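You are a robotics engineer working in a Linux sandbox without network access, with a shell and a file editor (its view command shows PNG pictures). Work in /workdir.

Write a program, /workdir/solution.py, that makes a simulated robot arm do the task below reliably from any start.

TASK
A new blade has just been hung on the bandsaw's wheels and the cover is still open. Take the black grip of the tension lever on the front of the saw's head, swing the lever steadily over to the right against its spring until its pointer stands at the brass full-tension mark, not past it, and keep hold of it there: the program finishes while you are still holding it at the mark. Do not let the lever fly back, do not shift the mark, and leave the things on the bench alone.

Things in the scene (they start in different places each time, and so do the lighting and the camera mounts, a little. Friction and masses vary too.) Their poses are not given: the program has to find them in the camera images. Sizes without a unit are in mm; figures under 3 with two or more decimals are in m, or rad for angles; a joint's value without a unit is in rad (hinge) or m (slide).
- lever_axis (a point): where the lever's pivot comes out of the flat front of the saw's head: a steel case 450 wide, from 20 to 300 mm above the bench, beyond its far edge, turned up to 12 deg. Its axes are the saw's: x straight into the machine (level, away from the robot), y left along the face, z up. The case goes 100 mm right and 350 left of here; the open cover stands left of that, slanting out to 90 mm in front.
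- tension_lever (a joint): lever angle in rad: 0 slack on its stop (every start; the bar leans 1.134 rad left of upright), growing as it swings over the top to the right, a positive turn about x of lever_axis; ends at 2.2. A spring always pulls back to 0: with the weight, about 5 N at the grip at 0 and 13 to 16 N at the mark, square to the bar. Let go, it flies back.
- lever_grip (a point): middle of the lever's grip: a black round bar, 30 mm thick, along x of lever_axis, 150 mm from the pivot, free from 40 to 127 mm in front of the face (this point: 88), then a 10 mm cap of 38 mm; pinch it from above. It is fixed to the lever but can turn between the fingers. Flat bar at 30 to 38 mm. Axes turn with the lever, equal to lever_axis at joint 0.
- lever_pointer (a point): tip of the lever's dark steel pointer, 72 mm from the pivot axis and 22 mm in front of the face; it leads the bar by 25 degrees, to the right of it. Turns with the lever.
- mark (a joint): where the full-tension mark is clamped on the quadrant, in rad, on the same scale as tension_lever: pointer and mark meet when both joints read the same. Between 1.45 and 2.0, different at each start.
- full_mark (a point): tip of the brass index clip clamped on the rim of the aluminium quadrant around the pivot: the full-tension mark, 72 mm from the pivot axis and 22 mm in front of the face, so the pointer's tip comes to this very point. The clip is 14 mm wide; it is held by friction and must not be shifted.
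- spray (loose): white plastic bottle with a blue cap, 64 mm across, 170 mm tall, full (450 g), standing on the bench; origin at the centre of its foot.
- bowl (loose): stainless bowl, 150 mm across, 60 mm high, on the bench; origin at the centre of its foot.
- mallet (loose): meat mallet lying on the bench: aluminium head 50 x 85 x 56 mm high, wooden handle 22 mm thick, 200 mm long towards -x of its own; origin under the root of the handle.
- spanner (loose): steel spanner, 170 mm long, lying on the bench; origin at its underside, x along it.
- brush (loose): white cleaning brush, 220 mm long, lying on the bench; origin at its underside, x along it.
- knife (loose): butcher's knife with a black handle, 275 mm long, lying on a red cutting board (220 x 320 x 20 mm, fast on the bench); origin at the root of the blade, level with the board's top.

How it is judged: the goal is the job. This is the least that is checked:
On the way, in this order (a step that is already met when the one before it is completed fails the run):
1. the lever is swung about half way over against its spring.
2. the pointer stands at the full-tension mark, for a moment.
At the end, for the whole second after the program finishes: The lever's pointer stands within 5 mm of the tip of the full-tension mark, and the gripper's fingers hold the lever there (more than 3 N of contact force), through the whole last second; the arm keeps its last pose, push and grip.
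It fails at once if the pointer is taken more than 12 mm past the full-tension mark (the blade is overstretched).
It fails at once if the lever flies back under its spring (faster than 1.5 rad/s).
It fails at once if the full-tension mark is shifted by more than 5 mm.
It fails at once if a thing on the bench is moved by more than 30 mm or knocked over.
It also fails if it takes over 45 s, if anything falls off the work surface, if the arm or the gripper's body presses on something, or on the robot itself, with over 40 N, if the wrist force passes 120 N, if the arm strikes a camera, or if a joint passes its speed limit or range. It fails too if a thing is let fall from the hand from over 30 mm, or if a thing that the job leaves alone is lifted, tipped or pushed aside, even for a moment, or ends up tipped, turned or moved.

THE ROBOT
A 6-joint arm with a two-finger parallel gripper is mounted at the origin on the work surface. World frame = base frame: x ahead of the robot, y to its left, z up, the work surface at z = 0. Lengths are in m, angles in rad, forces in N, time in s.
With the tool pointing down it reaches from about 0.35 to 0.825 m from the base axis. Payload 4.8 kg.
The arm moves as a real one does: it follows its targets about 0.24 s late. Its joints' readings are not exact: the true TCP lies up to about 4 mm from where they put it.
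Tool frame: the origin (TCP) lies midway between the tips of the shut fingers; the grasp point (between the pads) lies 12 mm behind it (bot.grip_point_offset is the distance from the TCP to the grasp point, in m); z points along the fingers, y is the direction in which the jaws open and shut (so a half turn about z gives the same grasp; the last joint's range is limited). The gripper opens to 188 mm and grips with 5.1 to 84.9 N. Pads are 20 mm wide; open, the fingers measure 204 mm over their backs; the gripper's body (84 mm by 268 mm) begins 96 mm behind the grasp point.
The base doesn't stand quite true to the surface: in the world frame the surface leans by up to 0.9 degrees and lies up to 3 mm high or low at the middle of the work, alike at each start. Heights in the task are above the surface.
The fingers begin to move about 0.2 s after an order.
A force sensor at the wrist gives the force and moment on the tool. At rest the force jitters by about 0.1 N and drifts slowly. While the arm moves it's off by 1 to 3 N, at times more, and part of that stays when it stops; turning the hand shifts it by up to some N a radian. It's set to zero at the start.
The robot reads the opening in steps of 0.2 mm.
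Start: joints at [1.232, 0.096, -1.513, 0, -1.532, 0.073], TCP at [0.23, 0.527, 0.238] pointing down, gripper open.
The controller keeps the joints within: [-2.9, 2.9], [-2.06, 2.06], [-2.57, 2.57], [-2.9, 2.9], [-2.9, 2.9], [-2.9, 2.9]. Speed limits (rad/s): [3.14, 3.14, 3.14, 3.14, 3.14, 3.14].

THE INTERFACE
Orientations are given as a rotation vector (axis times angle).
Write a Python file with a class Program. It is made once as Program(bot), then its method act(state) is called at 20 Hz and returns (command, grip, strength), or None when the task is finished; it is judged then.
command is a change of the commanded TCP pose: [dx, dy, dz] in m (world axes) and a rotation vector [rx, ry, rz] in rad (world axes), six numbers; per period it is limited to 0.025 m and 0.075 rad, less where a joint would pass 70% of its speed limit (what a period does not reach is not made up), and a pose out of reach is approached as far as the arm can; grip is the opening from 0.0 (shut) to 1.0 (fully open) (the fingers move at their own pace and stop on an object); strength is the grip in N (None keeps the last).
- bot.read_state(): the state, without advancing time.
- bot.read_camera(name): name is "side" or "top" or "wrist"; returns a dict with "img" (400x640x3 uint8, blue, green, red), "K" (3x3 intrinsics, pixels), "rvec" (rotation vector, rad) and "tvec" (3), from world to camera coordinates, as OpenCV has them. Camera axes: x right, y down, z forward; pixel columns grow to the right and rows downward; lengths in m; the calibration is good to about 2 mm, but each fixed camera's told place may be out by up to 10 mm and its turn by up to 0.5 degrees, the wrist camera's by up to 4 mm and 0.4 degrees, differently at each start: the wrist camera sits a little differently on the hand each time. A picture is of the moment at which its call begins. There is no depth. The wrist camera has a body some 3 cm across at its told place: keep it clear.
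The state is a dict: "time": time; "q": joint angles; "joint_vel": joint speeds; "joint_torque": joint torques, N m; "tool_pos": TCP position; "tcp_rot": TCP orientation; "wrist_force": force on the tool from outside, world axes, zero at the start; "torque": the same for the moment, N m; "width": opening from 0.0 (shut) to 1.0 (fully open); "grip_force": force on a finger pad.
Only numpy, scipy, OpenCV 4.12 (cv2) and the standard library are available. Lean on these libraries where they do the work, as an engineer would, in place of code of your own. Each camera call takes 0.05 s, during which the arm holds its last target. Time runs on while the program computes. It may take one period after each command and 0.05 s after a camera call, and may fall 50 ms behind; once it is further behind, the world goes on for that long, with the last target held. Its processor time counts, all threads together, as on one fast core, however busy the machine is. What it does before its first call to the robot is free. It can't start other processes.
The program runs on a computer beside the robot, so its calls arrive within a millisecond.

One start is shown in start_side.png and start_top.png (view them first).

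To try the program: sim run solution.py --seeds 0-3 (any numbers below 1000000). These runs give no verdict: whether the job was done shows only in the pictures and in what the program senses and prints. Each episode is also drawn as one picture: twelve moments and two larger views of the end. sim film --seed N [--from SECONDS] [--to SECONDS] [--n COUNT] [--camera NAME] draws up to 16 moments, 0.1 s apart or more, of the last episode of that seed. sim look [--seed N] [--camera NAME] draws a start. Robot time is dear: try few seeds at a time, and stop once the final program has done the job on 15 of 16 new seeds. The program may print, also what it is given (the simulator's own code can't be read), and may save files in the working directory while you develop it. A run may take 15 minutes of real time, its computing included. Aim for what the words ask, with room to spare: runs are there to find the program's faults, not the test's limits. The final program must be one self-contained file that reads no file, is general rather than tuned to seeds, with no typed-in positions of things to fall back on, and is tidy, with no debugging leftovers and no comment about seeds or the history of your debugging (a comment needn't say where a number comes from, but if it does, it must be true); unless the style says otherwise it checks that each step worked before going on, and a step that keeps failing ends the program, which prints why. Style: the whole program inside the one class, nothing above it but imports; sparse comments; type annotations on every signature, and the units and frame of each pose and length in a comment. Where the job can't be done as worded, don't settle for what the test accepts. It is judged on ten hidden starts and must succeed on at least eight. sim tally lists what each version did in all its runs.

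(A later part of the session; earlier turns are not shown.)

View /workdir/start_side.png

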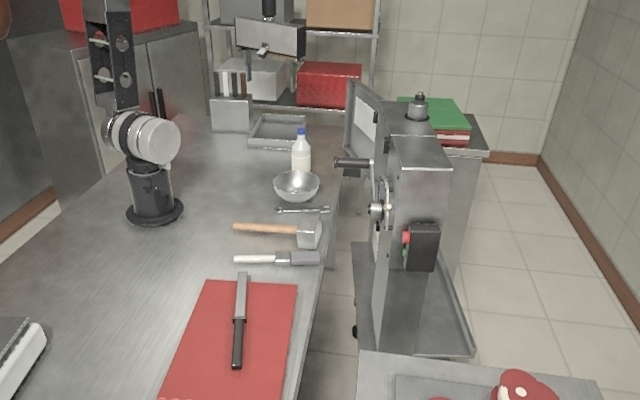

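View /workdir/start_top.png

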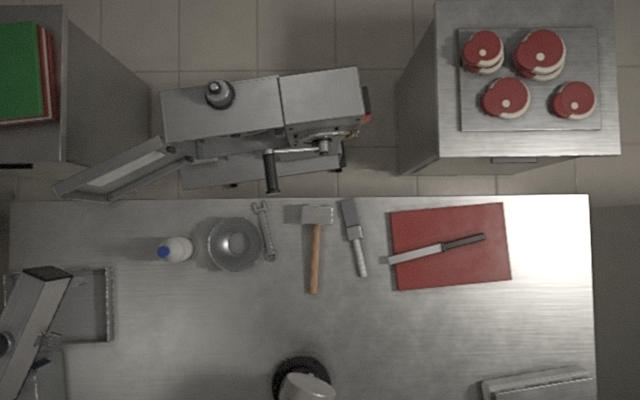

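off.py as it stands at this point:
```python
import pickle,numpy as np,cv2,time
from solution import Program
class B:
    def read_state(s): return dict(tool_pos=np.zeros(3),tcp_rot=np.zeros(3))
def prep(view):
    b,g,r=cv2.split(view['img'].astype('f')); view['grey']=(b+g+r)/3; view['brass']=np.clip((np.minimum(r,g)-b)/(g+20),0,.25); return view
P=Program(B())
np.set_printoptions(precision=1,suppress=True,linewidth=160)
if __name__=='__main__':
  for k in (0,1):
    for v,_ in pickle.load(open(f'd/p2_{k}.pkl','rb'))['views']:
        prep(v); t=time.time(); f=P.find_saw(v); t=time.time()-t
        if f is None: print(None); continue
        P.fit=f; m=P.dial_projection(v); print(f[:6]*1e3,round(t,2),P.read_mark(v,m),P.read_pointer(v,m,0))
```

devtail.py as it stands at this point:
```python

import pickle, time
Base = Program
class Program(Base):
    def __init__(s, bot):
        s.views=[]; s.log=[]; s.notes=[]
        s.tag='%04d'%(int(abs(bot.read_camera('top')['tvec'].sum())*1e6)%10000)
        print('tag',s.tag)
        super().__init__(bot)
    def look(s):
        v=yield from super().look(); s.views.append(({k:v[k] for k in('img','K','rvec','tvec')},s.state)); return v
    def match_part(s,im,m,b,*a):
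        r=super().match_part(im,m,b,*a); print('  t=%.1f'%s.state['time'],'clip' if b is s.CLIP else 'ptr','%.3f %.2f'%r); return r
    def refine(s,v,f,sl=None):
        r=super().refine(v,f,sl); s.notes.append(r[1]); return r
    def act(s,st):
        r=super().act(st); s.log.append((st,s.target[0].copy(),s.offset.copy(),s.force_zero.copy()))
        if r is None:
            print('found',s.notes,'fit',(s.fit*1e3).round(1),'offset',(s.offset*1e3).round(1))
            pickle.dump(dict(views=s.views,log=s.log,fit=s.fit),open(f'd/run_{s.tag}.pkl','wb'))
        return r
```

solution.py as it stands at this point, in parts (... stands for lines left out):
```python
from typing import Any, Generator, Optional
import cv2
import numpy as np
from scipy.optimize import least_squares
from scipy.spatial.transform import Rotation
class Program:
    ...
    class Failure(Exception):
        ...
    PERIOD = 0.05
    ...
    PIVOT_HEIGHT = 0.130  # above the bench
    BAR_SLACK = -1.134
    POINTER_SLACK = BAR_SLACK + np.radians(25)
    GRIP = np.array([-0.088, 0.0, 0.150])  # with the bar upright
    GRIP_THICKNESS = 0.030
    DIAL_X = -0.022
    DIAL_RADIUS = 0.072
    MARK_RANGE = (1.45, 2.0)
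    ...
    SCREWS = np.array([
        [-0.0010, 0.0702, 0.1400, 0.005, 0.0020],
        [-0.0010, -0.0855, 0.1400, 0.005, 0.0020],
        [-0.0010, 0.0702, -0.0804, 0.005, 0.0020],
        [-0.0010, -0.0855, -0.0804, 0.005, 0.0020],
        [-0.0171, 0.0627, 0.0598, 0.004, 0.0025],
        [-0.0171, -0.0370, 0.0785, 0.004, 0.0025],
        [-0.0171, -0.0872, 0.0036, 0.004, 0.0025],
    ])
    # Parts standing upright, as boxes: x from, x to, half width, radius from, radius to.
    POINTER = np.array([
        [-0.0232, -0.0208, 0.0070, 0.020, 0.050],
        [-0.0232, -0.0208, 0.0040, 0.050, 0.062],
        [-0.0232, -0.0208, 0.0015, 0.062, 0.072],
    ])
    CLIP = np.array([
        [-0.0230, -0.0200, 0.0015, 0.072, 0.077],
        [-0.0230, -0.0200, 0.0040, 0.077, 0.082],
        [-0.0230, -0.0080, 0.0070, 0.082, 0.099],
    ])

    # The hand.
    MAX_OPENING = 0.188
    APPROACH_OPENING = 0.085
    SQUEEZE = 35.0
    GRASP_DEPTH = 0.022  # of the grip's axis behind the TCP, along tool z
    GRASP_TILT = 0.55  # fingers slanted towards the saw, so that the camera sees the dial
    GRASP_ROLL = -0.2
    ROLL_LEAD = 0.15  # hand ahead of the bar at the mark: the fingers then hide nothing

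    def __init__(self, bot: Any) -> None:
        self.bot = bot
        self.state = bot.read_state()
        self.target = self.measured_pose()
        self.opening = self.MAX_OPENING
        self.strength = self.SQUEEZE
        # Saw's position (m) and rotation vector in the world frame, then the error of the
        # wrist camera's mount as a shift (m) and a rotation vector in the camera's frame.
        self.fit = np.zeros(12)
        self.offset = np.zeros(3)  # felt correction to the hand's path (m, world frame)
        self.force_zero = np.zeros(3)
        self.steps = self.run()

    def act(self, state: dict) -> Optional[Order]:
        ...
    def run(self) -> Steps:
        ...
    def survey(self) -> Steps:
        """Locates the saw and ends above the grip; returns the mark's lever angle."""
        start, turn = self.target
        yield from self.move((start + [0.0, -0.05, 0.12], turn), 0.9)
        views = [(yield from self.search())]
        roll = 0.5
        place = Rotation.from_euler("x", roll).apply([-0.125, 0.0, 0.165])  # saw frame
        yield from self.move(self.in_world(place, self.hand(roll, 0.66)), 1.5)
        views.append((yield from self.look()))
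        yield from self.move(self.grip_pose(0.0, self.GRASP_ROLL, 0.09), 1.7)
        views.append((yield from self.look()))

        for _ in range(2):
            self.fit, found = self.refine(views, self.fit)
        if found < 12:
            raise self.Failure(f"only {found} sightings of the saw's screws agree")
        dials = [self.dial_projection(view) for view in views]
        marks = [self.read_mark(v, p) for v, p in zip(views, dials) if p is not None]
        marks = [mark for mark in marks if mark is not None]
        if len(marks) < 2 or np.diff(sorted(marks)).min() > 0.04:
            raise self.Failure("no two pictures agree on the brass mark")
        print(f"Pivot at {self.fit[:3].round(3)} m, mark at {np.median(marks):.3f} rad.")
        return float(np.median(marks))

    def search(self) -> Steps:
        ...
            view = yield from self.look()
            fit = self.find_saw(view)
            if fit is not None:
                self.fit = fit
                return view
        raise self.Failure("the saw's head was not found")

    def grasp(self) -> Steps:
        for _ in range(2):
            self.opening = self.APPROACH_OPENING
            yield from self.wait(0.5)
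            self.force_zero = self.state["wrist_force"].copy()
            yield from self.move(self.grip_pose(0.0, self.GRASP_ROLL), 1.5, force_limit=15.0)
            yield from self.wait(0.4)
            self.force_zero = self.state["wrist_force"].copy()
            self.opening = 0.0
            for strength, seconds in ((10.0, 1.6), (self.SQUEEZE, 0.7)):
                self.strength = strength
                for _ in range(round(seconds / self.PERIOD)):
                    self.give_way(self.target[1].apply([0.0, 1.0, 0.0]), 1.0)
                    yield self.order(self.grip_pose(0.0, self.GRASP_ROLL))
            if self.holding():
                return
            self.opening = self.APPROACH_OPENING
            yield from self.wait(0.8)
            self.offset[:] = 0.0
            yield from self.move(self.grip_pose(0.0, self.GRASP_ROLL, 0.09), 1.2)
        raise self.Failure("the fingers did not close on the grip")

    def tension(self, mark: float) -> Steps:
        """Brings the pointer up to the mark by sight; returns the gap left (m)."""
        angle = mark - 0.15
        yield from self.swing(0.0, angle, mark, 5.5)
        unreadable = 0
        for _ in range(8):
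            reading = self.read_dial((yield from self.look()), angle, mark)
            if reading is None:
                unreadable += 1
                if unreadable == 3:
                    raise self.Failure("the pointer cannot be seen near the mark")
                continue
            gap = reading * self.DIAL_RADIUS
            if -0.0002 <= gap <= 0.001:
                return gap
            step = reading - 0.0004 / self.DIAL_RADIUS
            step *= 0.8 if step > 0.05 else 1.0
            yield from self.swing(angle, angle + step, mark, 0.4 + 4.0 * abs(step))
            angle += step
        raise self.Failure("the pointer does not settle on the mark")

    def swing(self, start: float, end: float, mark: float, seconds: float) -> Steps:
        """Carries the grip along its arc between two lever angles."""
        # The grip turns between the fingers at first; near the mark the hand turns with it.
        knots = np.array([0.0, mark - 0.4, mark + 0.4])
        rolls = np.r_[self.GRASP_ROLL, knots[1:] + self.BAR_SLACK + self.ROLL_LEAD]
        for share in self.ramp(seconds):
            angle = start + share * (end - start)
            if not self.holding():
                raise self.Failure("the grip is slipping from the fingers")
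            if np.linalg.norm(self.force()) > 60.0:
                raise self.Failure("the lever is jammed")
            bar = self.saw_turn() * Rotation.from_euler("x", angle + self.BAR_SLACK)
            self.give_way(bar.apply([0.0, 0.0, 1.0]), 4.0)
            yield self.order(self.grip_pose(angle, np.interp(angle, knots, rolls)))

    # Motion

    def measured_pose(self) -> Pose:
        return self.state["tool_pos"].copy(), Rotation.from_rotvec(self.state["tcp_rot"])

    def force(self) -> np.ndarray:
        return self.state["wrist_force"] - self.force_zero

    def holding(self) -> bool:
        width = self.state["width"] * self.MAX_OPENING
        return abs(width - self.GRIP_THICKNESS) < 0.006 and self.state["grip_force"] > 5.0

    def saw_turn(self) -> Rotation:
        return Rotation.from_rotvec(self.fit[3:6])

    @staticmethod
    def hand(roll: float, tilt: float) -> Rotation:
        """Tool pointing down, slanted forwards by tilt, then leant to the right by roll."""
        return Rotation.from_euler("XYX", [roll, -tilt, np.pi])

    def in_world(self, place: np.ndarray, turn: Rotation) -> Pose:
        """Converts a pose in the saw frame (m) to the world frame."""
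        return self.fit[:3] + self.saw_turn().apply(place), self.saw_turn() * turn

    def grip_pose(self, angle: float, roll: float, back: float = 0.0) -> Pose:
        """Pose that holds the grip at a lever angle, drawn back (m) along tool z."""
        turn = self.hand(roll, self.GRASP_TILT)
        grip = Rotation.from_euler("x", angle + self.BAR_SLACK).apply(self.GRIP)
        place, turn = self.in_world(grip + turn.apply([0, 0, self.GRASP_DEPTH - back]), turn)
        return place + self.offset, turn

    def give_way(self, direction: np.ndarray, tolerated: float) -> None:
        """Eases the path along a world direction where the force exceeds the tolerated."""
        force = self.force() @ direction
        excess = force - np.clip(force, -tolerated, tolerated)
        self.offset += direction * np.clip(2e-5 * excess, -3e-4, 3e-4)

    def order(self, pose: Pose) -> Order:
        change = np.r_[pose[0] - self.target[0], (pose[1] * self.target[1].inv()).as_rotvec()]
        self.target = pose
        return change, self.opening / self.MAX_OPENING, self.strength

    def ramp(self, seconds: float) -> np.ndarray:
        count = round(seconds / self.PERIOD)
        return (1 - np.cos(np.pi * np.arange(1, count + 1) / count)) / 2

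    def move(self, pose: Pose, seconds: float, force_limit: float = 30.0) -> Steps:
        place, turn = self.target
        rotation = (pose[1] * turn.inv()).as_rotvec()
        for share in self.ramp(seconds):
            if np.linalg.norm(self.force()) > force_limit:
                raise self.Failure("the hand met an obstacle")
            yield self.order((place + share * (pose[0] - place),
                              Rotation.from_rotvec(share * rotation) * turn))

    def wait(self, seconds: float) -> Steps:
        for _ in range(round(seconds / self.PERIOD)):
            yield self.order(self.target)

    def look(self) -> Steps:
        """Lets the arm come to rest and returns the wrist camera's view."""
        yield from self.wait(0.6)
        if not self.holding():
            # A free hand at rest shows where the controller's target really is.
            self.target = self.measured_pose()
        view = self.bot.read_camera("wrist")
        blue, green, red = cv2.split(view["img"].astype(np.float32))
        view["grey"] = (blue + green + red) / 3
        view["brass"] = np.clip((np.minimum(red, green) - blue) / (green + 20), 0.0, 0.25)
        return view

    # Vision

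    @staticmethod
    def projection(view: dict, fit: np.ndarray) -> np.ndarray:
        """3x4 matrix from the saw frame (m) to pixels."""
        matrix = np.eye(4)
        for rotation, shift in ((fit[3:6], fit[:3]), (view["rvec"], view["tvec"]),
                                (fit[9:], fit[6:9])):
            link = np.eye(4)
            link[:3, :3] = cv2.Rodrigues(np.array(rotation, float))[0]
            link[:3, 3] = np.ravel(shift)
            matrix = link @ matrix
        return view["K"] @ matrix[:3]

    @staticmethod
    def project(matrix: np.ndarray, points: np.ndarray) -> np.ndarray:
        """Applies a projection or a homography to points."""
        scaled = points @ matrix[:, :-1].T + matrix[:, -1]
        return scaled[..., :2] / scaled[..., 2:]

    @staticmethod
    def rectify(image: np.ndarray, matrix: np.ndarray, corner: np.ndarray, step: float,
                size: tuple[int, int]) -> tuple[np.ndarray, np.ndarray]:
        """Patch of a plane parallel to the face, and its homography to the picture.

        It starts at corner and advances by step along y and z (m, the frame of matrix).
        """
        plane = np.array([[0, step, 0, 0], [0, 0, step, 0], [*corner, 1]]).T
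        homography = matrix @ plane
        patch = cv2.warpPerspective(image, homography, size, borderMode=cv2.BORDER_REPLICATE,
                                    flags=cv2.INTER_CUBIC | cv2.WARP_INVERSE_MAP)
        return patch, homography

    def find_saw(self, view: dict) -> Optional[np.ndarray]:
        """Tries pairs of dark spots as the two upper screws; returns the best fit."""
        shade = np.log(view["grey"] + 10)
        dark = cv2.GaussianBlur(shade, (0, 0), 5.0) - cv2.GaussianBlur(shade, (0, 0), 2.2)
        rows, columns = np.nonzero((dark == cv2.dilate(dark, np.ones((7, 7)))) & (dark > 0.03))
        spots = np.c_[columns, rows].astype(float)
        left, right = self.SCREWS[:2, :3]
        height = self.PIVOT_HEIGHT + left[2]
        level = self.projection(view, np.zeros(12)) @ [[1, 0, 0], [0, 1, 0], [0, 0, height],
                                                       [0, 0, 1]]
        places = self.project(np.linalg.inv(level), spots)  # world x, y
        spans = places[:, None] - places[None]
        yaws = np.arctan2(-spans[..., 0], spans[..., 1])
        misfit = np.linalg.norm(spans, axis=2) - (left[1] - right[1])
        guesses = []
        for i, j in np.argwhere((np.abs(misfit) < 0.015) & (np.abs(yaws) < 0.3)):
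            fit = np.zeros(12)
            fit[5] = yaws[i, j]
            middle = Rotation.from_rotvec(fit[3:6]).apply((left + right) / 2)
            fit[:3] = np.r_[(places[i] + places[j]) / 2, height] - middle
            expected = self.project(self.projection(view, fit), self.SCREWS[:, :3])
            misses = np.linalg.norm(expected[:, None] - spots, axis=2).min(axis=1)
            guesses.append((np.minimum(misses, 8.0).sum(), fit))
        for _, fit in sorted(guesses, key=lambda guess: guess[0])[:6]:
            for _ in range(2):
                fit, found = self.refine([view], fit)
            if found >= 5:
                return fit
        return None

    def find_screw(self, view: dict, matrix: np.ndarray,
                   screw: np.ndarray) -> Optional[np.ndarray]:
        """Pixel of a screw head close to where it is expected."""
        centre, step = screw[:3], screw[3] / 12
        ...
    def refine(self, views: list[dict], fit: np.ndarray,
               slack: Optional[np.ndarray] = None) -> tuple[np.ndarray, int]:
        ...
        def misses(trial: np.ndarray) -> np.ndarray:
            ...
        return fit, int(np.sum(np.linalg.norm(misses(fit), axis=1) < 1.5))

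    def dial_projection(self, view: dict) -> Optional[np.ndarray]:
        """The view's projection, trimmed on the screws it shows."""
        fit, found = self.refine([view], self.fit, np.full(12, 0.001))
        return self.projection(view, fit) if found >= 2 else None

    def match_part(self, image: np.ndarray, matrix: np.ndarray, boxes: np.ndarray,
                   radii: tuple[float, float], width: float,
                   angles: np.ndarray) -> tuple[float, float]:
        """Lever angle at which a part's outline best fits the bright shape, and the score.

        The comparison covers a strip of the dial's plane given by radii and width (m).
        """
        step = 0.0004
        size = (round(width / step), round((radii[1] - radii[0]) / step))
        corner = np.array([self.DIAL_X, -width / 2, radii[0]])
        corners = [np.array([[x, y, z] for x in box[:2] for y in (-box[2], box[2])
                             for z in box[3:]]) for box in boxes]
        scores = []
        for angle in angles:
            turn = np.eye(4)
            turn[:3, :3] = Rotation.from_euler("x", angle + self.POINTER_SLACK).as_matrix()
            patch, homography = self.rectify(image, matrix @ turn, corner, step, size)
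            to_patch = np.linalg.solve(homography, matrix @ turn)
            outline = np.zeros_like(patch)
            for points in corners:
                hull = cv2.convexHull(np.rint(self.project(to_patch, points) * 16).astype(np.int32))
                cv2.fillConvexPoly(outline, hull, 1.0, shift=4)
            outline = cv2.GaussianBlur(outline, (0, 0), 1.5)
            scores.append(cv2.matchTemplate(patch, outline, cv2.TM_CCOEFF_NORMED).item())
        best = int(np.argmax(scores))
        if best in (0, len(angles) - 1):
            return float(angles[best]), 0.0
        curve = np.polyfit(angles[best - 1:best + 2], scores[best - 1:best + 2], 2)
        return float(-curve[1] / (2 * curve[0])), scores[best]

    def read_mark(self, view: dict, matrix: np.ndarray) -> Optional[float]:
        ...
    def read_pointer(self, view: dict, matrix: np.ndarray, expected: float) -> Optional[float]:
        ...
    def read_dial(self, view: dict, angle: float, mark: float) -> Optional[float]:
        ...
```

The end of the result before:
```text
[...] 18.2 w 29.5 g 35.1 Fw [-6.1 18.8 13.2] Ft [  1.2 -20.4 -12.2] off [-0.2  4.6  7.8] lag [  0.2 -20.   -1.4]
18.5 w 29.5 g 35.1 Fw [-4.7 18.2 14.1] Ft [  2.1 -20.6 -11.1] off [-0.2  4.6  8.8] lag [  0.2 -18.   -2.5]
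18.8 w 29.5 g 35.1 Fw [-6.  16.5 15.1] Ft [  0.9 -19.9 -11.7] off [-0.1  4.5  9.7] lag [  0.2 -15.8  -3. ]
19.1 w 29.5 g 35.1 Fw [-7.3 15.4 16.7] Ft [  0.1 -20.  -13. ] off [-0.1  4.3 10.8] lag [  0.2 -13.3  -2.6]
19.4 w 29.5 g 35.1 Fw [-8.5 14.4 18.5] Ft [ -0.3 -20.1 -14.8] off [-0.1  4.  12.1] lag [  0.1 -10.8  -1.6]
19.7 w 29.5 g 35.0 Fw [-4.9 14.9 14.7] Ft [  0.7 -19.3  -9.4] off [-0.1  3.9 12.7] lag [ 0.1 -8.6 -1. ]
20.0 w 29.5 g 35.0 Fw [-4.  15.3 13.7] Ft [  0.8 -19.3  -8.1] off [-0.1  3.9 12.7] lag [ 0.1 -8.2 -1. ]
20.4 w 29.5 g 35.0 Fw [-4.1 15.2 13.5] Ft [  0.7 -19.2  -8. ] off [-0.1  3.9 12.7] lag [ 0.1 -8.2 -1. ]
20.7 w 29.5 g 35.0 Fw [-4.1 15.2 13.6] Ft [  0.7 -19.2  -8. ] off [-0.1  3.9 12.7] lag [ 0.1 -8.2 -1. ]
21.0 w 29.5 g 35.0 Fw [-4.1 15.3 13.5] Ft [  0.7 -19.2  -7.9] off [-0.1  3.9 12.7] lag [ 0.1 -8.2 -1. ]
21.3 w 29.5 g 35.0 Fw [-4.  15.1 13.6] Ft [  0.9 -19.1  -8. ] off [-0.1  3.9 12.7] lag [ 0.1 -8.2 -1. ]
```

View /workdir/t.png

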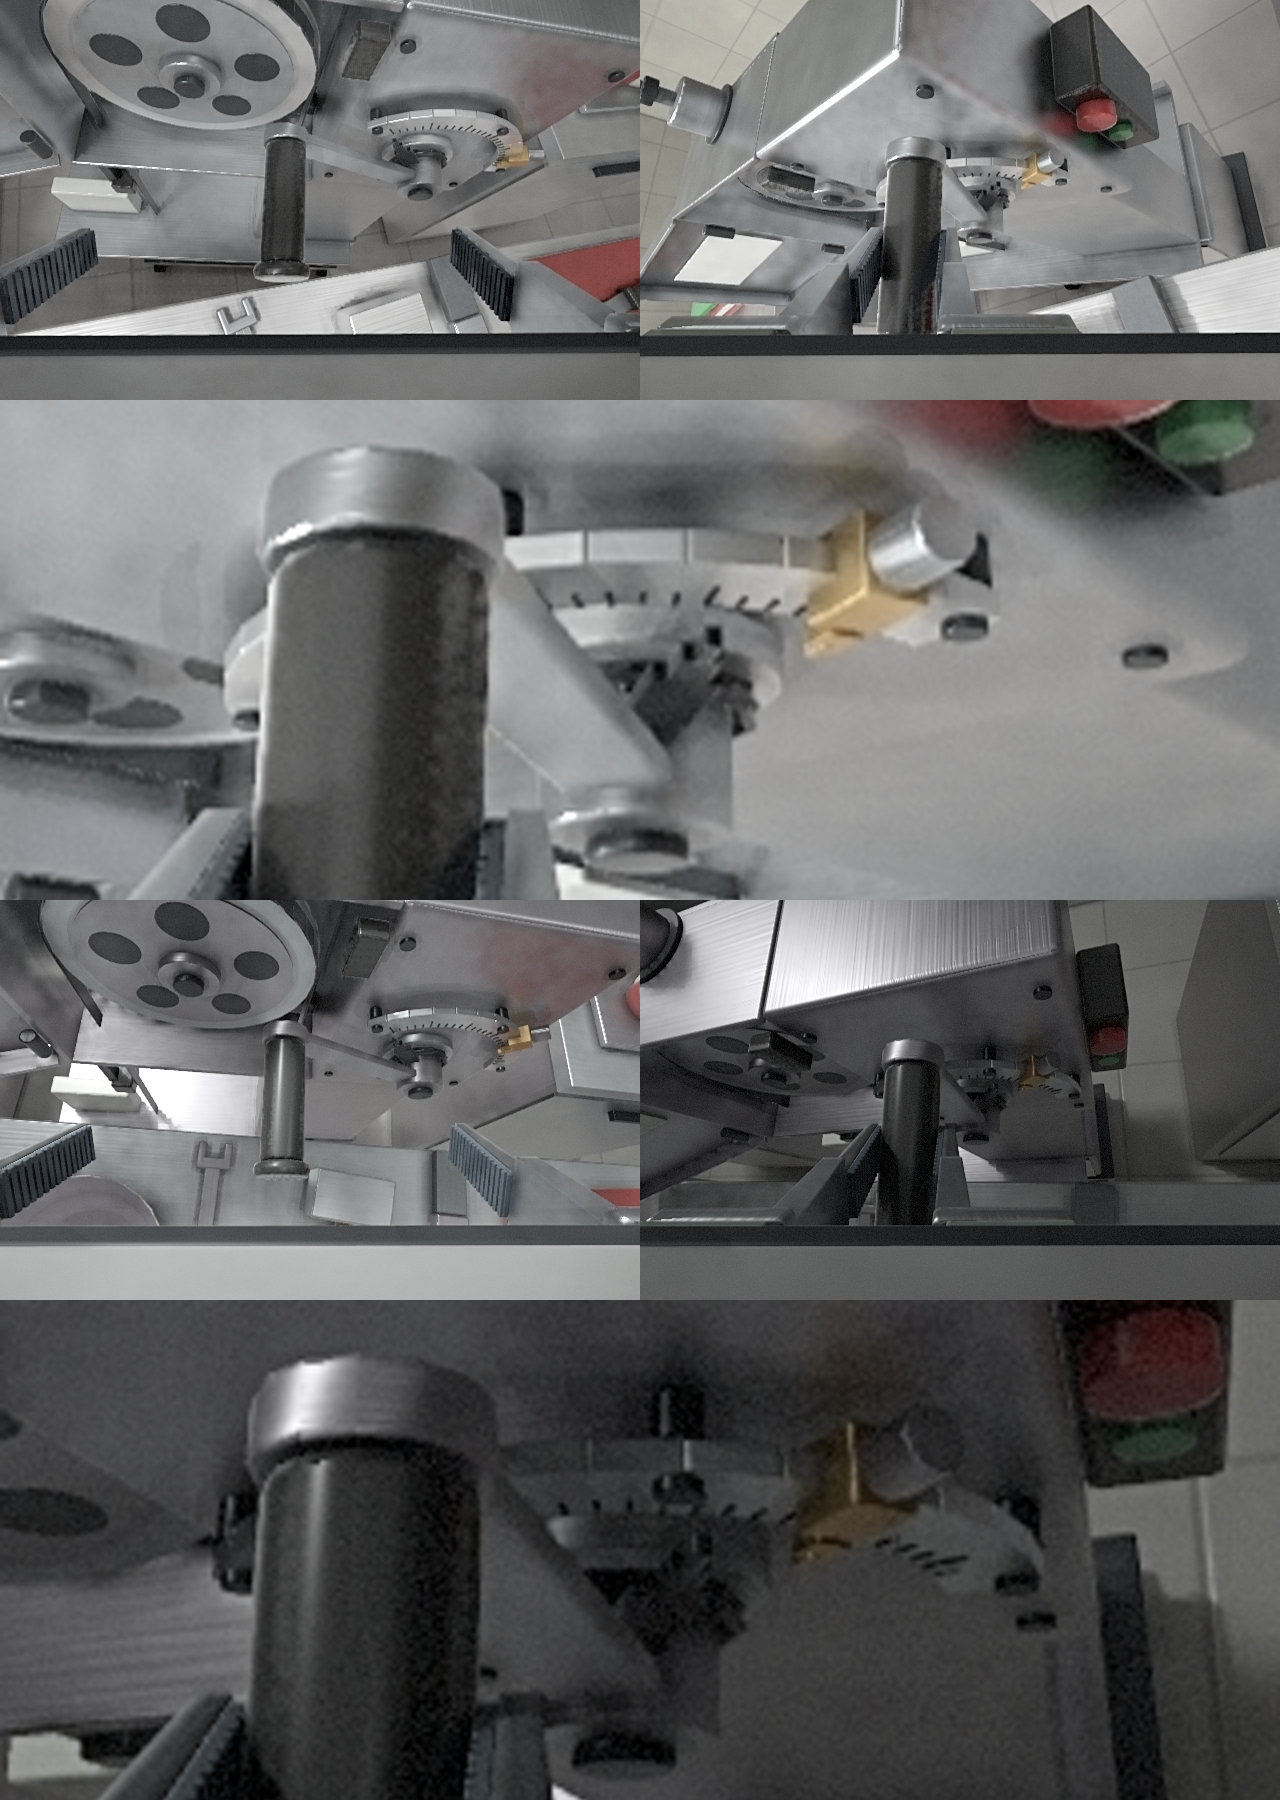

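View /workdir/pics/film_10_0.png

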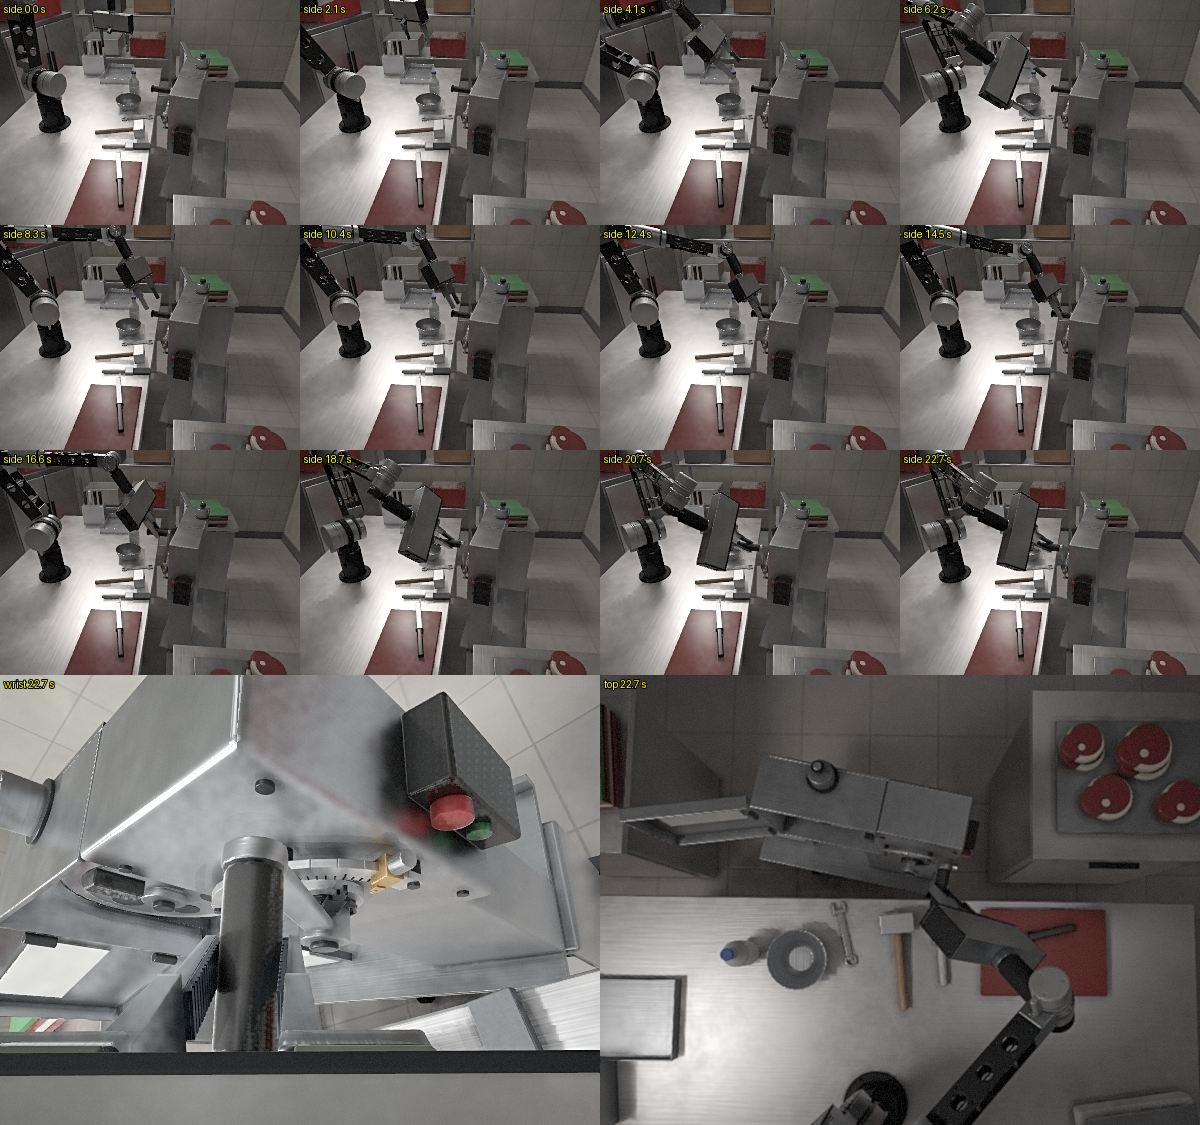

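```bash
cd /workdir; cat > off2.py <<'E'
from off import *
from scipy.spatial.transform import Rotation
from scipy.optimize import minimize
def read_lever(self,view,matrix,expected):
    angles=expected+np.arange(-0.12,0.12,0.002)
    eye=-np.linalg.solve(matrix[:,:3],matrix[:,3])
    axis=Rotation.from_euler('x',(angles+self.BAR_SLACK)[:,None]).apply(self.GRIP*[0,1,1])
    across=np.cross([1,0,0],axis-eye); across/=np.linalg.norm(across,axis=1,keepdims=True)
    shade=np.log(view['grey']+10); pr=[]
    for s in(-.016,-.014,.014,.016):
        pts=(axis+s*across)[:,None]+np.outer(np.linspace(-.044,-.068,25),[1,0,0])
        pr.append(cv2.remap(shade,self.project(matrix,pts).astype('f'),None,cv2.INTER_LINEAR))
    l=np.clip(pr[0]-pr[1],-.5,.5).mean(1); r=np.clip(pr[3]-pr[2],-.5,.5).mean(1)
    l,r=[np.convolve(a,np.hanning(7)/3,'same') for a in(l,r)]
    return np.array([angles[(l+r).argmax()],angles[l.argmax()],angles[r.argmax()],l.max(),r.max()])
np.set_printoptions(precision=3)
D=[]
for k,t in((1,'6040'),(0,'1446')):
    d=pickle.load(open(f'd/run_{t}.pkl','rb')); P.fit=d['fit']; L=[]
    for i,(v,st) in enumerate(d['views'][:4]):
        prep(v); m=P.dial_projection(v); L.append((v,m))
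        g=P.saw_turn().inv().apply(st['tool_pos']-Rotation.from_rotvec(st['tcp_rot']).apply([0,0,.022])-P.fit[:3])
        kin=np.arctan2(-g[1],g[2])+1.134 if i==3 else 0
        print(t,i,'kin %.3f'%kin,g*1e3,read_lever(P,v,m,kin))
    for v,_ in pickle.load(open(f'd/p2_{k}.pkl','rb'))['views']:
        prep(v); P.fit=P.find_saw(v); L.append((v,P.dial_projection(v)))
    D.append(L)
def clip(p):
    f,b,bb,r1,r2,r3,w=p/1e3
    return np.array([[-f,-b,.0015,.072,r1],[-f,-b,.004,r1,r2],[-f,-bb,w,r2,r3]])
def ev(p,show=False):
    tot=0
    for L,a in zip(D,(1.89,1.5)):
        r=np.array([P.match_part(v['brass'],m,clip(p),(.068,.098),.05,a+np.arange(-.05,.051,.0125)) for v,m in L])
        if show: print(r.T)
        tot+=-r[:,1].mean()+3*r[:,0].std()
    return tot
p0=np.array([23,20,8,77,82,99,7.]); print(ev(p0,1))
r=minimize(ev,p0,method='Nelder-Mead',options=dict(maxfev=250,initial_simplex=np.vstack([p0,p0+np.eye(7)*1.5]))); print(r.x,ev(r.x,1))
E
python3 off2.py
```

```text
6040 0 kin 0.000 [-187.064   49.654  210.448] [-0.116 -0.116  0.094  0.499  0.449]
6040 1 kin 0.000 [-135.529  -85.839  156.176] [-0.01   0.018 -0.016  0.472  0.467]
6040 2 kin 0.000 [-132.655  152.673  136.391] [-0.006 -0.014  0.01   0.494  0.5  ]
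6040 3 kin 1.635 [-88.055 -76.742 139.983] [1.627 1.621 1.631 0.5   0.482]
1446 0 kin 0.000 [-149.501   95.66   211.012] [-0.01  -0.042 -0.002  0.5    0.5  ]
1446 1 kin 0.000 [-138.266  -86.875  157.661] [ 0.032  0.014 -0.08   0.5    0.322]
1446 2 kin 0.000 [-134.668  151.785  137.592] [-0.008 -0.014  0.01   0.492  0.414]
1446 3 kin 1.252 [-87.717 -19.085 160.437] [1.234 1.224 1.236 0.465 0.461]
[[1.892 1.893 1.887 1.895 1.871 1.893 1.888 1.889]
 [0.864 0.939 0.901 0.935 0.879 0.875 0.887 0.909]]
[[1.491 1.506 1.464 1.498 1.483 1.499 1.503 1.498]
 [0.876 0.947 0.907 0.93  0.899 0.891 0.909 0.934]]
-1.7515223438177776
[[1.905 1.906 1.903 1.903 1.906 1.904 1.901 1.905]
 [0.889 0.947 0.916 0.953 0.921 0.877 0.887 0.929]]
[[1.508 1.508 1.503 1.505 1.509 1.511 1.51  1.51 ]
 [0.916 0.951 0.931 0.941 0.922 0.939 0.943 0.955]]
[22.736 17.36  11.562 77.126 80.035 99.089  5.226] -1.839515940383893
```

```bash
cd /workdir; sed -i 's/f,b,bb,r1,r2,r3,w=p\/1e3/f,b,bb,r1,r2,r3,w=p\/1e3; w=.007/' off2.py; cat >> off2.py <<'E'
ims=[]
for L,a in zip(D,(1.89,1.5)):
  row=[]
  for v,m in [L[i] for i in (0,1,2,3,6)]:
    B=clip(r.x); an=P.match_part(v['brass'],m,B,(.068,.098),.05,a+np.arange(-.05,.051,.0125))[0]
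    T=Rotation.from_euler('x',an+P.POINTER_SLACK); c=P.project(m,T.apply([-.018,0,.087])).round()
    im=cv2.resize(cv2.getRectSubPix(v['img'],(45,45),tuple(c)),None,fx=8,fy=8,interpolation=cv2.INTER_CUBIC)
    for b in B:
        q=((P.project(m,T.apply([[x,y,z] for x in b[:2] for y in(-b[2],b[2]) for z in b[3:]]))-c+22.5)*8-.5).round().astype(int)
        for i in range(8):
            for j in(1,2,4):
                if i&j: cv2.line(im,tuple(q[i]),tuple(q[i^j]),(255,0,0))
    row.append(im)
  ims.append(np.hstack(row))
cv2.imwrite('t.png',np.vstack(ims))
E
python3 off2.py | tail -5
```

View /workdir/t.png

```text
[[1.907 1.904 1.907 1.905 1.905 1.901 1.897 1.906]
 [0.898 0.939 0.917 0.936 0.919 0.888 0.897 0.924]]
[[1.508 1.509 1.5   1.509 1.51  1.511 1.51  1.51 ]
 [0.907 0.949 0.921 0.922 0.915 0.925 0.936 0.938]]
[22.197 17.457 11.948 75.106 81.126 99.262  7.962] -1.8221221784866641
```

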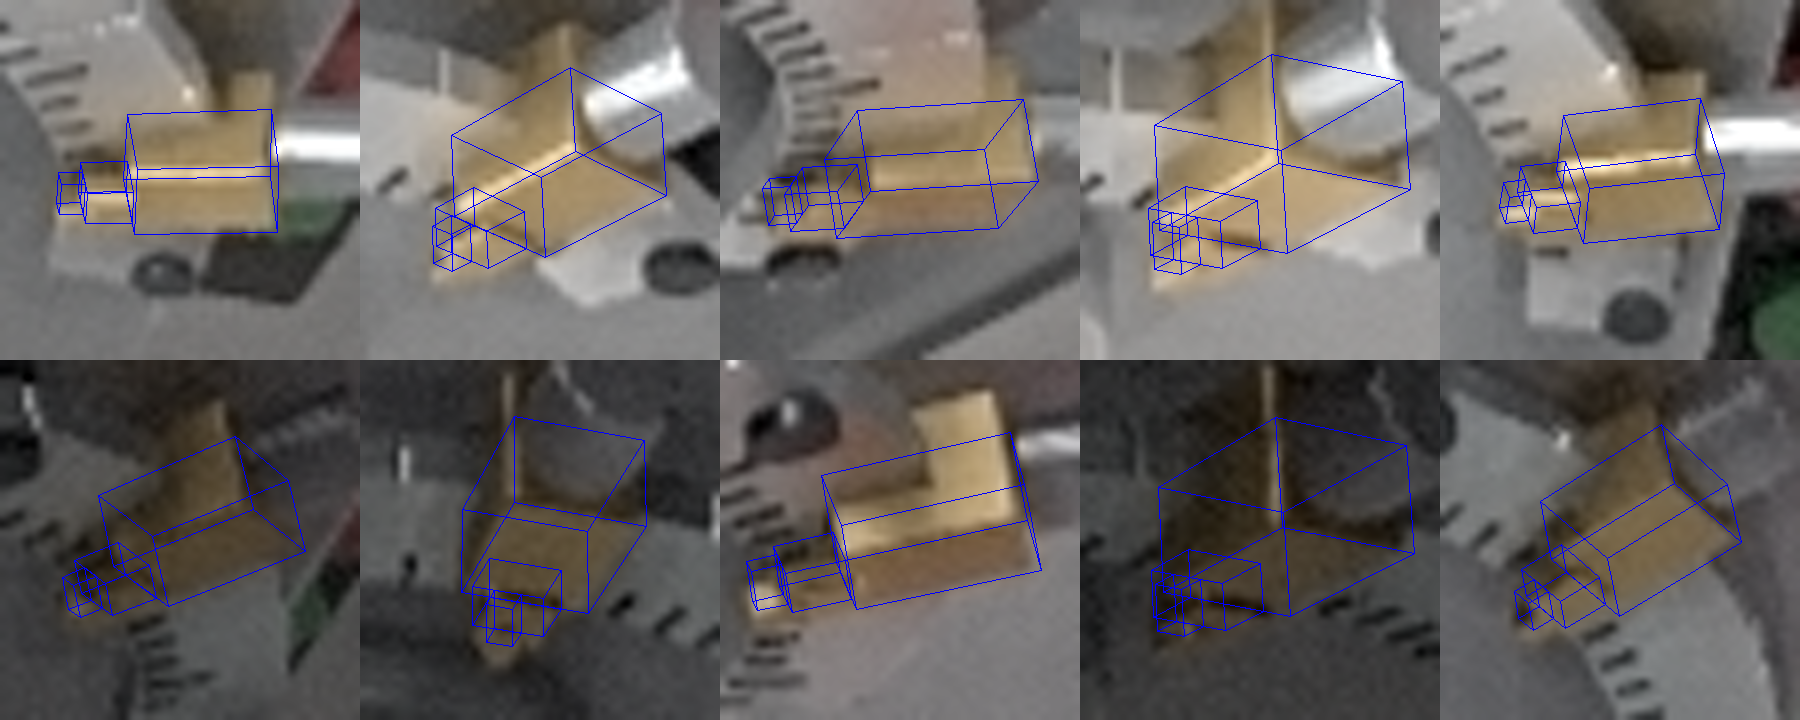

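```bash
cd /workdir; python3 - <<'E'
s=open('off2.py').read()
a=s.index("    f,b,bb,r1"); b=s.index("def ev")
s=s[:a]+"""    f,b,ft,bt,bb,r2,rl=p/1e3
    return np.array([[-ft,-bt,.0015,.072,.077],[-ft,-bt,.004,.076,r2],[-f,-b,.007,r2,.099],[-f,-bb,.007,rl,.099]])
"""+s[b:]
s=s.replace("[23,20,8,77,82,99,7.]","[22,17,23.5,20,7,81,92.]")
open('off2.py','w').write(s)
E
python3 off2.py | tail -10
```

View /workdir/t.png

```text
[[1.869 1.893 1.885 1.899 1.865 1.877 1.882 1.881]
 [0.879 0.933 0.883 0.955 0.903 0.89  0.909 0.903]]
[[1.481 1.505 1.462 1.503 1.482 1.49  1.495 1.497]
 [0.919 0.961 0.887 0.951 0.896 0.941 0.954 0.954]]
-1.767920559233184
[[1.908 1.908 1.91  1.91  1.908 1.906 1.9   1.911]
 [0.898 0.95  0.923 0.959 0.925 0.894 0.902 0.936]]
[[1.513 1.51  1.507 1.512 1.513 1.512 1.512 1.512]
 [0.924 0.961 0.945 0.957 0.935 0.943 0.942 0.953]]
[21.341 11.982 23.233 17.754 10.683 80.677 94.038] -1.8530582999425156
```

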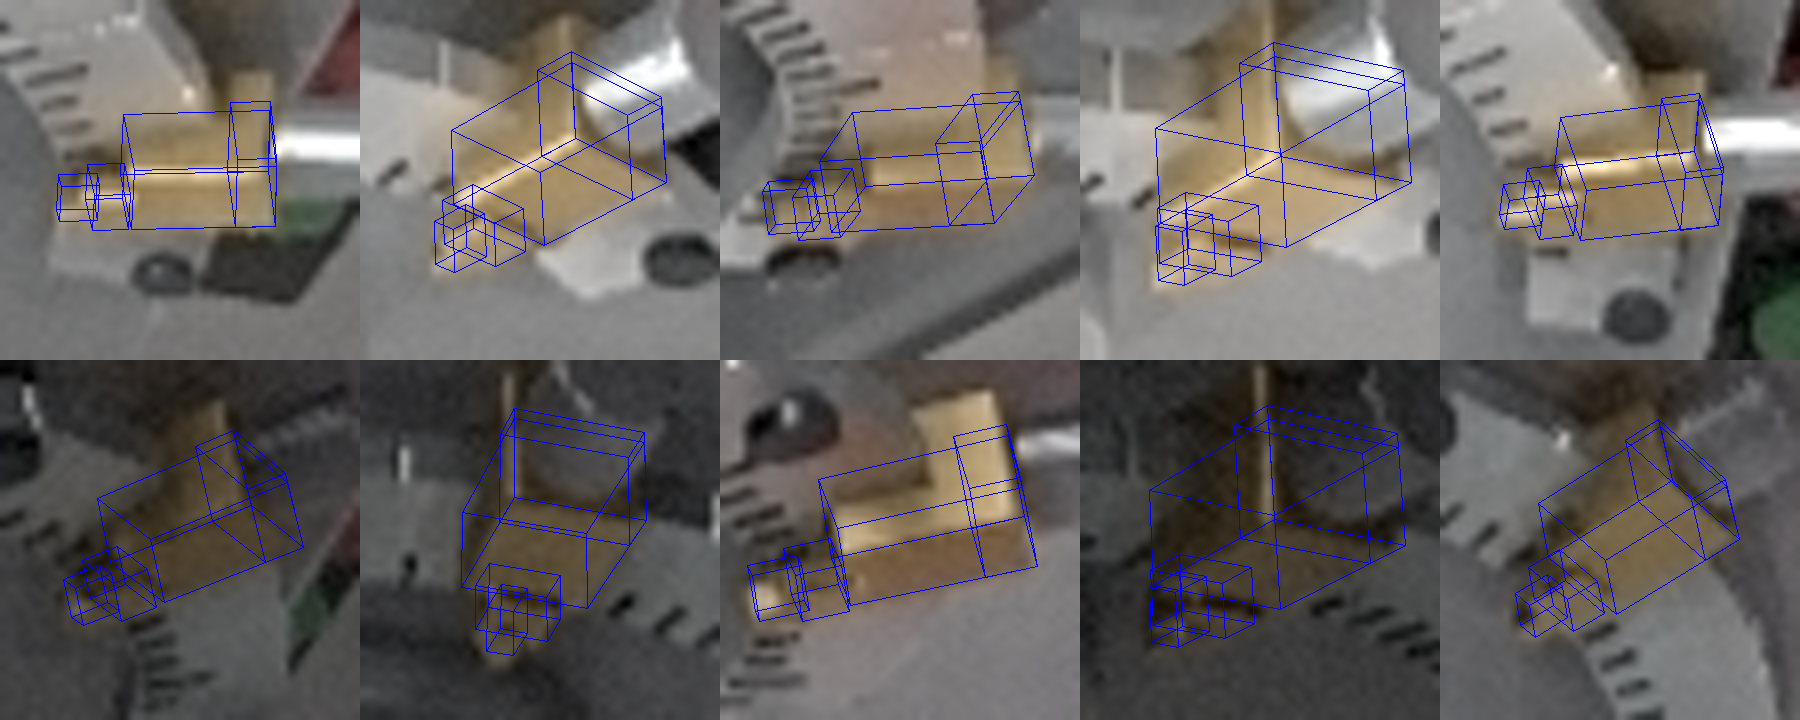

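```bash
cd /workdir; python3 - <<'E'
s=open('solution.py').read()
def between(a,b,new):
    global s
    i=s.index(a); j=s.index(b,i) if b else len(s); s=s[:i]+new+s[j:]
def rep(a,b):
    global s
    assert s.count(a)==1,a; s=s.replace(a,b)
between("    # Parts standing upright","    # The hand.",'''    # What shows as brass of the clip, upright, in boxes: x from, x to, half width, z from, z to.
    CLIP = np.array([
        [-0.0232, -0.0178, 0.0015, 0.072, 0.077],
        [-0.0232, -0.0178, 0.0040, 0.076, 0.081],
        [-0.0215, -0.0118, 0.0070, 0.081, 0.099],
    ])

''')
rep("# The hand.","# The hand (m, rad, N).")
rep("GRASP_DEPTH = 0.022","GRASP_DEPTH = 0.030")
rep("    ROLL_LEAD = 0.15  # hand ahead of the bar at the mark: the fingers then hide nothing\n",
    "    AIM_SHORT = 0.0008  # of the mark, along the dial\n    AIM_TOLERANCE = 0.0006\n")
rep("        self.offset = np.zeros(3)  # felt correction to the hand's path (m, world frame)\n","")
rep("self.force_zero = np.zeros(3)","self.force_zero = np.zeros(3)  # N, world frame")
between("            yield from self.wait(0.4)\n","            if self.holding():",'''            yield from self.wait(0.4)
            self.opening = 0.0
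            for self.strength, seconds in ((10.0, 0.9), (self.SQUEEZE, 0.5)):
                yield from self.wait(seconds)
''')
rep("""            for self.strength, seconds in ((10.0, 0.9), (self.SQUEEZE, 0.5)):
                yield from self.wait(seconds)
""","""            self.strength = 10.0
            yield from self.wait(0.9)
            self.strength = self.SQUEEZE
            yield from self.wait(0.5)
""")
rep("            self.offset[:] = 0.0\n","")
rep('''    def grasp(self) -> Steps:
''','''    def grasp(self) -> Steps:
        """Pinches the grip of the slack lever from above."""
''')
between("    def tension(","    # Motion",'''    def tension(self, mark: float) -> Steps:
        """Brings the pointer up to the mark by sight; returns the gap left (m)."""
        # The arm yields under the spring, so the lever stays behind the angle ordered.
        ordered = mark - 0.04
        yield from self.swing(0.0, ordered, mark, 6.0)
        unreadable = 0
        for _ in range(10):
            gap = self.read_gap((yield from self.look()), mark)
            if gap is None:
                unreadable += 1
                if unreadable == 3:
                    raise self.Failure("the lever cannot be read against the mark")
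                continue
            if abs(gap - self.AIM_SHORT) <= self.AIM_TOLERANCE:
                return gap
            step = (gap - self.AIM_SHORT) / self.DIAL_RADIUS
            step = min(0.85 * step, 0.15) if step > 0.04 else step
            if ordered + step > mark + 0.3:
                raise self.Failure("the lever does not follow the hand")
            yield from self.swing(ordered, ordered + step, mark, 0.4 + 5.0 * abs(step))
            ordered += step
        raise self.Failure("the pointer does not settle on the mark")

    def swing(self, start: float, end: float, mark: float, seconds: float) -> Steps:
        """Carries the grip along its arc between two lever angles."""
        # The grip turns between the fingers at first; near the mark the hand turns with it.
        knots = np.array([0.0, mark - 0.3, mark + 0.3])
        rolls = np.r_[self.GRASP_ROLL, knots[1:] + self.BAR_SLACK]
        for share in self.ramp(seconds):
            if not self.holding():
                raise self.Failure("the grip is slipping from the fingers")
            if self.force() > 60.0:
                raise self.Failure("the lever is jammed")
            angle = start + share * (end - start)
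            yield self.order(self.grip_pose(angle, np.interp(angle, knots, rolls)))

''')
between("    def force(","    def holding",'''    def force(self) -> float:
        return float(np.linalg.norm(self.state["wrist_force"] - self.force_zero))

''')
rep("np.linalg.norm(self.force()) > force_limit","self.force() > force_limit")
between("        place, turn = self.in_world(grip","    def order(",'''        return self.in_world(grip + turn.apply([0.0, 0.0, self.GRASP_DEPTH - back]), turn)

    def held_angle(self) -> float:
        """Lever angle that the hand's measured pose implies."""
        place, turn = self.measured_pose()
        grip = place - turn.apply([0.0, 0.0, self.GRASP_DEPTH])  # world frame
        _, y, z = self.saw_turn().inv().apply(grip - self.fit[:3])
        return float(np.arctan2(-y, z) - self.BAR_SLACK)

''')
s=s.replace("self.GRASP_ROLL, 0.09)","self.GRASP_ROLL, 0.10)")
between("    def match_part(",None,'''    @staticmethod
    def peak(angles: np.ndarray, scores: np.ndarray, least: float) -> Optional[float]:
        """Angle of the best score, unless that is weak or at an end of the range."""
        best = int(np.argmax(scores))
        if scores[best] < least or best in (0, len(angles) - 1):
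            return None
        curve = np.polyfit(angles[best - 1:best + 2], scores[best - 1:best + 2], 2)
        return float(-curve[1] / (2 * curve[0]))

    def read_mark(self, view: dict, matrix: np.ndarray) -> Optional[float]:
        """Lever angle at which the clip's outline best covers the brass in the picture."""
        corner = np.array([self.DIAL_X, -0.025, 0.068])  # saw frame turned with the clip
        boxes = [np.array([[x, y, z] for x in box[:2] for y in (-box[2], box[2]) for z in box[3:]])
                 for box in self.CLIP]
        angles = np.arange(self.MARK_RANGE[0] - 0.08, self.MARK_RANGE[1] + 0.08, 0.01)
        scores = []
        for angle in angles:
            turn = np.eye(4)
            turn[:3, :3] = Rotation.from_euler("x", angle + self.POINTER_SLACK).as_matrix()
            patch, homography = self.rectify(view["brass"], matrix @ turn, corner, 0.0004, (125, 75))
            to_patch = np.linalg.solve(homography, matrix @ turn)
            outline = np.zeros_like(patch)
            for box in boxes:
                hull = cv2.convexHull(np.rint(self.project(to_patch, box) * 16).astype(np.int32))
                cv2.fillConvexPoly(outline, hull, 1.0, shift=4)
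            outline = cv2.GaussianBlur(outline, (0, 0), 1.5)
            scores.append(cv2.matchTemplate(patch, outline, cv2.TM_CCOEFF_NORMED).item())
        return self.peak(angles, np.array(scores), 0.55)

    def read_lever(self, view: dict, matrix: np.ndarray, expected: float) -> Optional[float]:
        """Lever angle from the two edges of the black grip between the bar and the fingers.

        From the holding pose these show far better than the pointer, which is seen edge on.
        """
        angles = expected + np.arange(-0.06, 0.06, 0.002)
        eye = -np.linalg.solve(matrix[:, :3], matrix[:, 3])  # saw frame, as are all points here
        axes = Rotation.from_euler("x", angles[:, None] + self.BAR_SLACK).apply(self.GRIP * [0, 1, 1])
        across = np.cross([1.0, 0.0, 0.0], axes - eye)
        across /= np.linalg.norm(across, axis=1, keepdims=True)
        along = np.outer(np.linspace(-0.044, -0.064, 30), [1.0, 0.0, 0.0])
        shade = np.log(view["grey"] + 10)
        scores = np.zeros(len(angles))
        for side in (-1, 1):
            inside, outside = (
                cv2.remap(shade, self.project(matrix, (axes + side * radius * across)[:, None]
                                              + along).astype(np.float32), None, cv2.INTER_LINEAR)
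                for radius in self.GRIP_THICKNESS / 2 + np.array([-0.0007, 0.0010]))
            scores += np.tanh(outside - inside).mean(axis=1) / 2
        return self.peak(angles, np.convolve(scores, [0.25, 0.5, 0.25], "same"), 0.1)

    def read_gap(self, view: dict, mark: float) -> Optional[float]:
        """Distance (m) along the dial by which the pointer is short of the mark."""
        matrix = self.dial_projection(view)
        if matrix is None:
            return None
        lever, clip = self.read_lever(view, matrix, self.held_angle()), self.read_mark(view, matrix)
        if lever is None or clip is None or abs(clip - mark) > 0.04:
            return None
        return (clip - lever) * self.DIAL_RADIUS
''')
open('solution.py','w').write(s)
E
cat > devtail.py <<'E'

import pickle, time
Base = Program
class Program(Base):
    def __init__(s, bot):
        s.views=[]; s.log=[]; s.notes=[]
        s.tag='%04d'%(int(abs(bot.read_camera('top')['tvec'].sum())*1e6)%10000)
        print('tag',s.tag)
        super().__init__(bot)
    def run(s):
        yield from super().run()
        yield from s.wait(0.6)
        print('1.2 s later', s.read_gap((yield from s.look()), s.mk))
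    def tension(s,m):
        s.mk=m
        return (yield from super().tension(m))
    def look(s):
        v=yield from super().look(); s.views.append(({k:v[k] for k in('img','K','rvec','tvec')},s.state)); return v
    def peak(s,a,sc,l):
        r=Base.peak(a,sc,l); s.txt=getattr(s,'txt','')+(' | clip' if l>.3 else ' | t%.1f kin %.3f lever'%(s.state['time'],s.held_angle()))+' %.3f (%.2f)'%(r or np.nan,sc.max()); return r
    def refine(s,v,f,sl=None):
        r=super().refine(v,f,sl); s.notes.append(r[1]); return r
    def act(s,st):
        r=super().act(st); s.log.append((st,s.target[0].copy(),np.zeros(3),s.force_zero.copy()))
        if r is None:
            np.set_printoptions(precision=1,suppress=True,linewidth=200)
            g=s.saw_turn().inv().apply(st['tool_pos']-Rotation.from_rotvec(st['tcp_rot']).apply([0,0,s.GRASP_DEPTH])-s.fit[:3])*1e3
            print(s.txt); print('found',s.notes,'fit',s.fit*1e3,'held x %.1f r %.1f'%(g[0],np.hypot(*g[1:])),'q3 %.2f'%min(l[0]['q'][2] for l in s.log))
            pickle.dump(dict(views=s.views,log=s.log,fit=s.fit),open(f'd/run_{s.tag}.pkl','wb'))
        return r
E
cat solution.py devtail.py > dev.py; sim run dev.py --seeds 1,2,4,5
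```

```text
seed 1: ran (24.77 s, 0.72 s of it while the program computed)
  peaks (forces smoothed over 0.04 s; joint_speed as a share of its limit): {'wrist_N': 37.43, 'joint_speed': 0.5}
  printed:
    tag 9773
    Pivot at [0.638 0.036 0.129] m, mark at 1.635 rad.
    Holding the pointer 0.9 mm short of the mark.
    1.2 s later 0.0008970630270289329
     | clip 1.635 (0.93) | clip 1.630 (0.97) | clip 1.645 (0.93) | t19.6 kin 1.539 lever 1.527 (0.34) | clip 1.629 (0.96) | t21.0 kin 1.617 lever 1.605 (0.31) | clip 1.628 (0.96) | t22.1 kin 1.629 lever 1.617 (0.32) | clip 1.630 (0.96) | t23.4 kin 1.629 lever 1.617 (0.32) | clip 1.629 (0.96)
    found [7, 7, 19, 19, 7, 5, 7, 5, 4, 3, 3] fit [638.4  36.3 128.7 -12.8  -2.2 181.   -0.7   3.3   0.5  -1.1  -6.4   5.6] held x -88.0 r 156.0 q3 -2.29
seed 2: ran (24.82 s, 0.82 s of it while the program computed)
  peaks (forces smoothed over 0.04 s; joint_speed as a share of its limit): {'wrist_N': 43.72, 'joint_speed': 0.55}
  printed:
    tag 8941
    Pivot at [ 0.584 -0.082  0.13 ] m, mark at 1.787 rad.
    Holding the pointer 0.8 mm short of the mark.
    1.2 s later 0.0007775451026562514
     | clip 1.787 (0.91) | clip 1.788 (0.96) | clip 1.786 (0.93) | t19.7 kin 1.692 lever 1.691 (0.28) | clip 1.787 (0.95) | t21.1 kin 1.768 lever 1.768 (0.26) | clip 1.789 (0.96) | t22.2 kin 1.778 lever 1.779 (0.26) | clip 1.790 (0.96) | t23.4 kin 1.778 lever 1.778 (0.26) | clip 1.789 (0.96)
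    found [7, 7, 20, 20, 7, 6, 7, 5, 4, 4, 4] fit [ 584.   -82.3  130.    -7.7   -0.2 -163.2   -0.6    0.9    4.9    1.9    1.8    8.8] held x -87.9 r 156.9 q3 -2.29
seed 4: ran (23.57 s, 0.62 s of it while the program computed)
  peaks (forces smoothed over 0.04 s; joint_speed as a share of its limit): {'wrist_N': 44.1, 'joint_speed': 0.5}
  printed:
    tag 0475
    Pivot at [ 0.639 -0.044  0.13 ] m, mark at 1.801 rad.
    Holding the pointer 1.3 mm short of the mark.
    1.2 s later 0.0013265014389392089
     | clip 1.801 (0.93) | clip 1.798 (0.95) | clip 1.810 (0.93) | t19.5 kin 1.693 lever 1.687 (0.32) | clip 1.795 (0.96) | t21.0 kin 1.783 lever 1.780 (0.32) | clip 1.798 (0.96) | t22.2 kin 1.783 lever 1.780 (0.32) | clip 1.798 (0.96)
    found [7, 7, 20, 20, 7, 6, 7, 4, 4, 4] fit [ 638.9  -44.   129.6   -8.3    0.8 -168.5   -0.1   -2.5    5.4    1.4   -3.1    0.7] held x -87.9 r 159.3 q3 -2.29
seed 5: ran (24.89 s, 0.79 s of it while the program computed)
  peaks (forces smoothed over 0.04 s; joint_speed as a share of its limit): {'wrist_N': 43.33, 'joint_speed': 0.5}
  printed:
    tag 8775
    Pivot at [0.636 0.008 0.129] m, mark at 1.491 rad.
    Holding the pointer 0.9 mm short of the mark.
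    1.2 s later 0.000974996977957728
     | clip 1.483 (0.95) | clip 1.492 (0.96) | clip 1.491 (0.93) | t19.6 kin 1.391 lever 1.390 (0.26) | clip 1.490 (0.97) | t21.1 kin 1.464 lever 1.459 (0.25) | clip 1.486 (0.96) | t22.2 kin 1.480 lever 1.476 (0.24) | clip 1.488 (0.97) | t23.5 kin 1.480 lever 1.476 (0.24) | clip 1.490 (0.97)
    found [7, 7, 20, 20, 7, 6, 7, 6, 5, 5, 5] fit [635.6   7.8 128.9  -9.2   0.7 -86.5   0.7  -3.1   2.7   3.7  -3.5   8.1] held x -87.8 r 157.1 q3 -2.29
seed 1 drawn, picture: /workdir/pics/film_14_1.png
seed 2 drawn, picture: /workdir/pics/film_14_2.png
seed 4 drawn, picture: /workdir/pics/film_14_4.png
seed 5 drawn, picture: /workdir/pics/film_14_5.png
4 run
```

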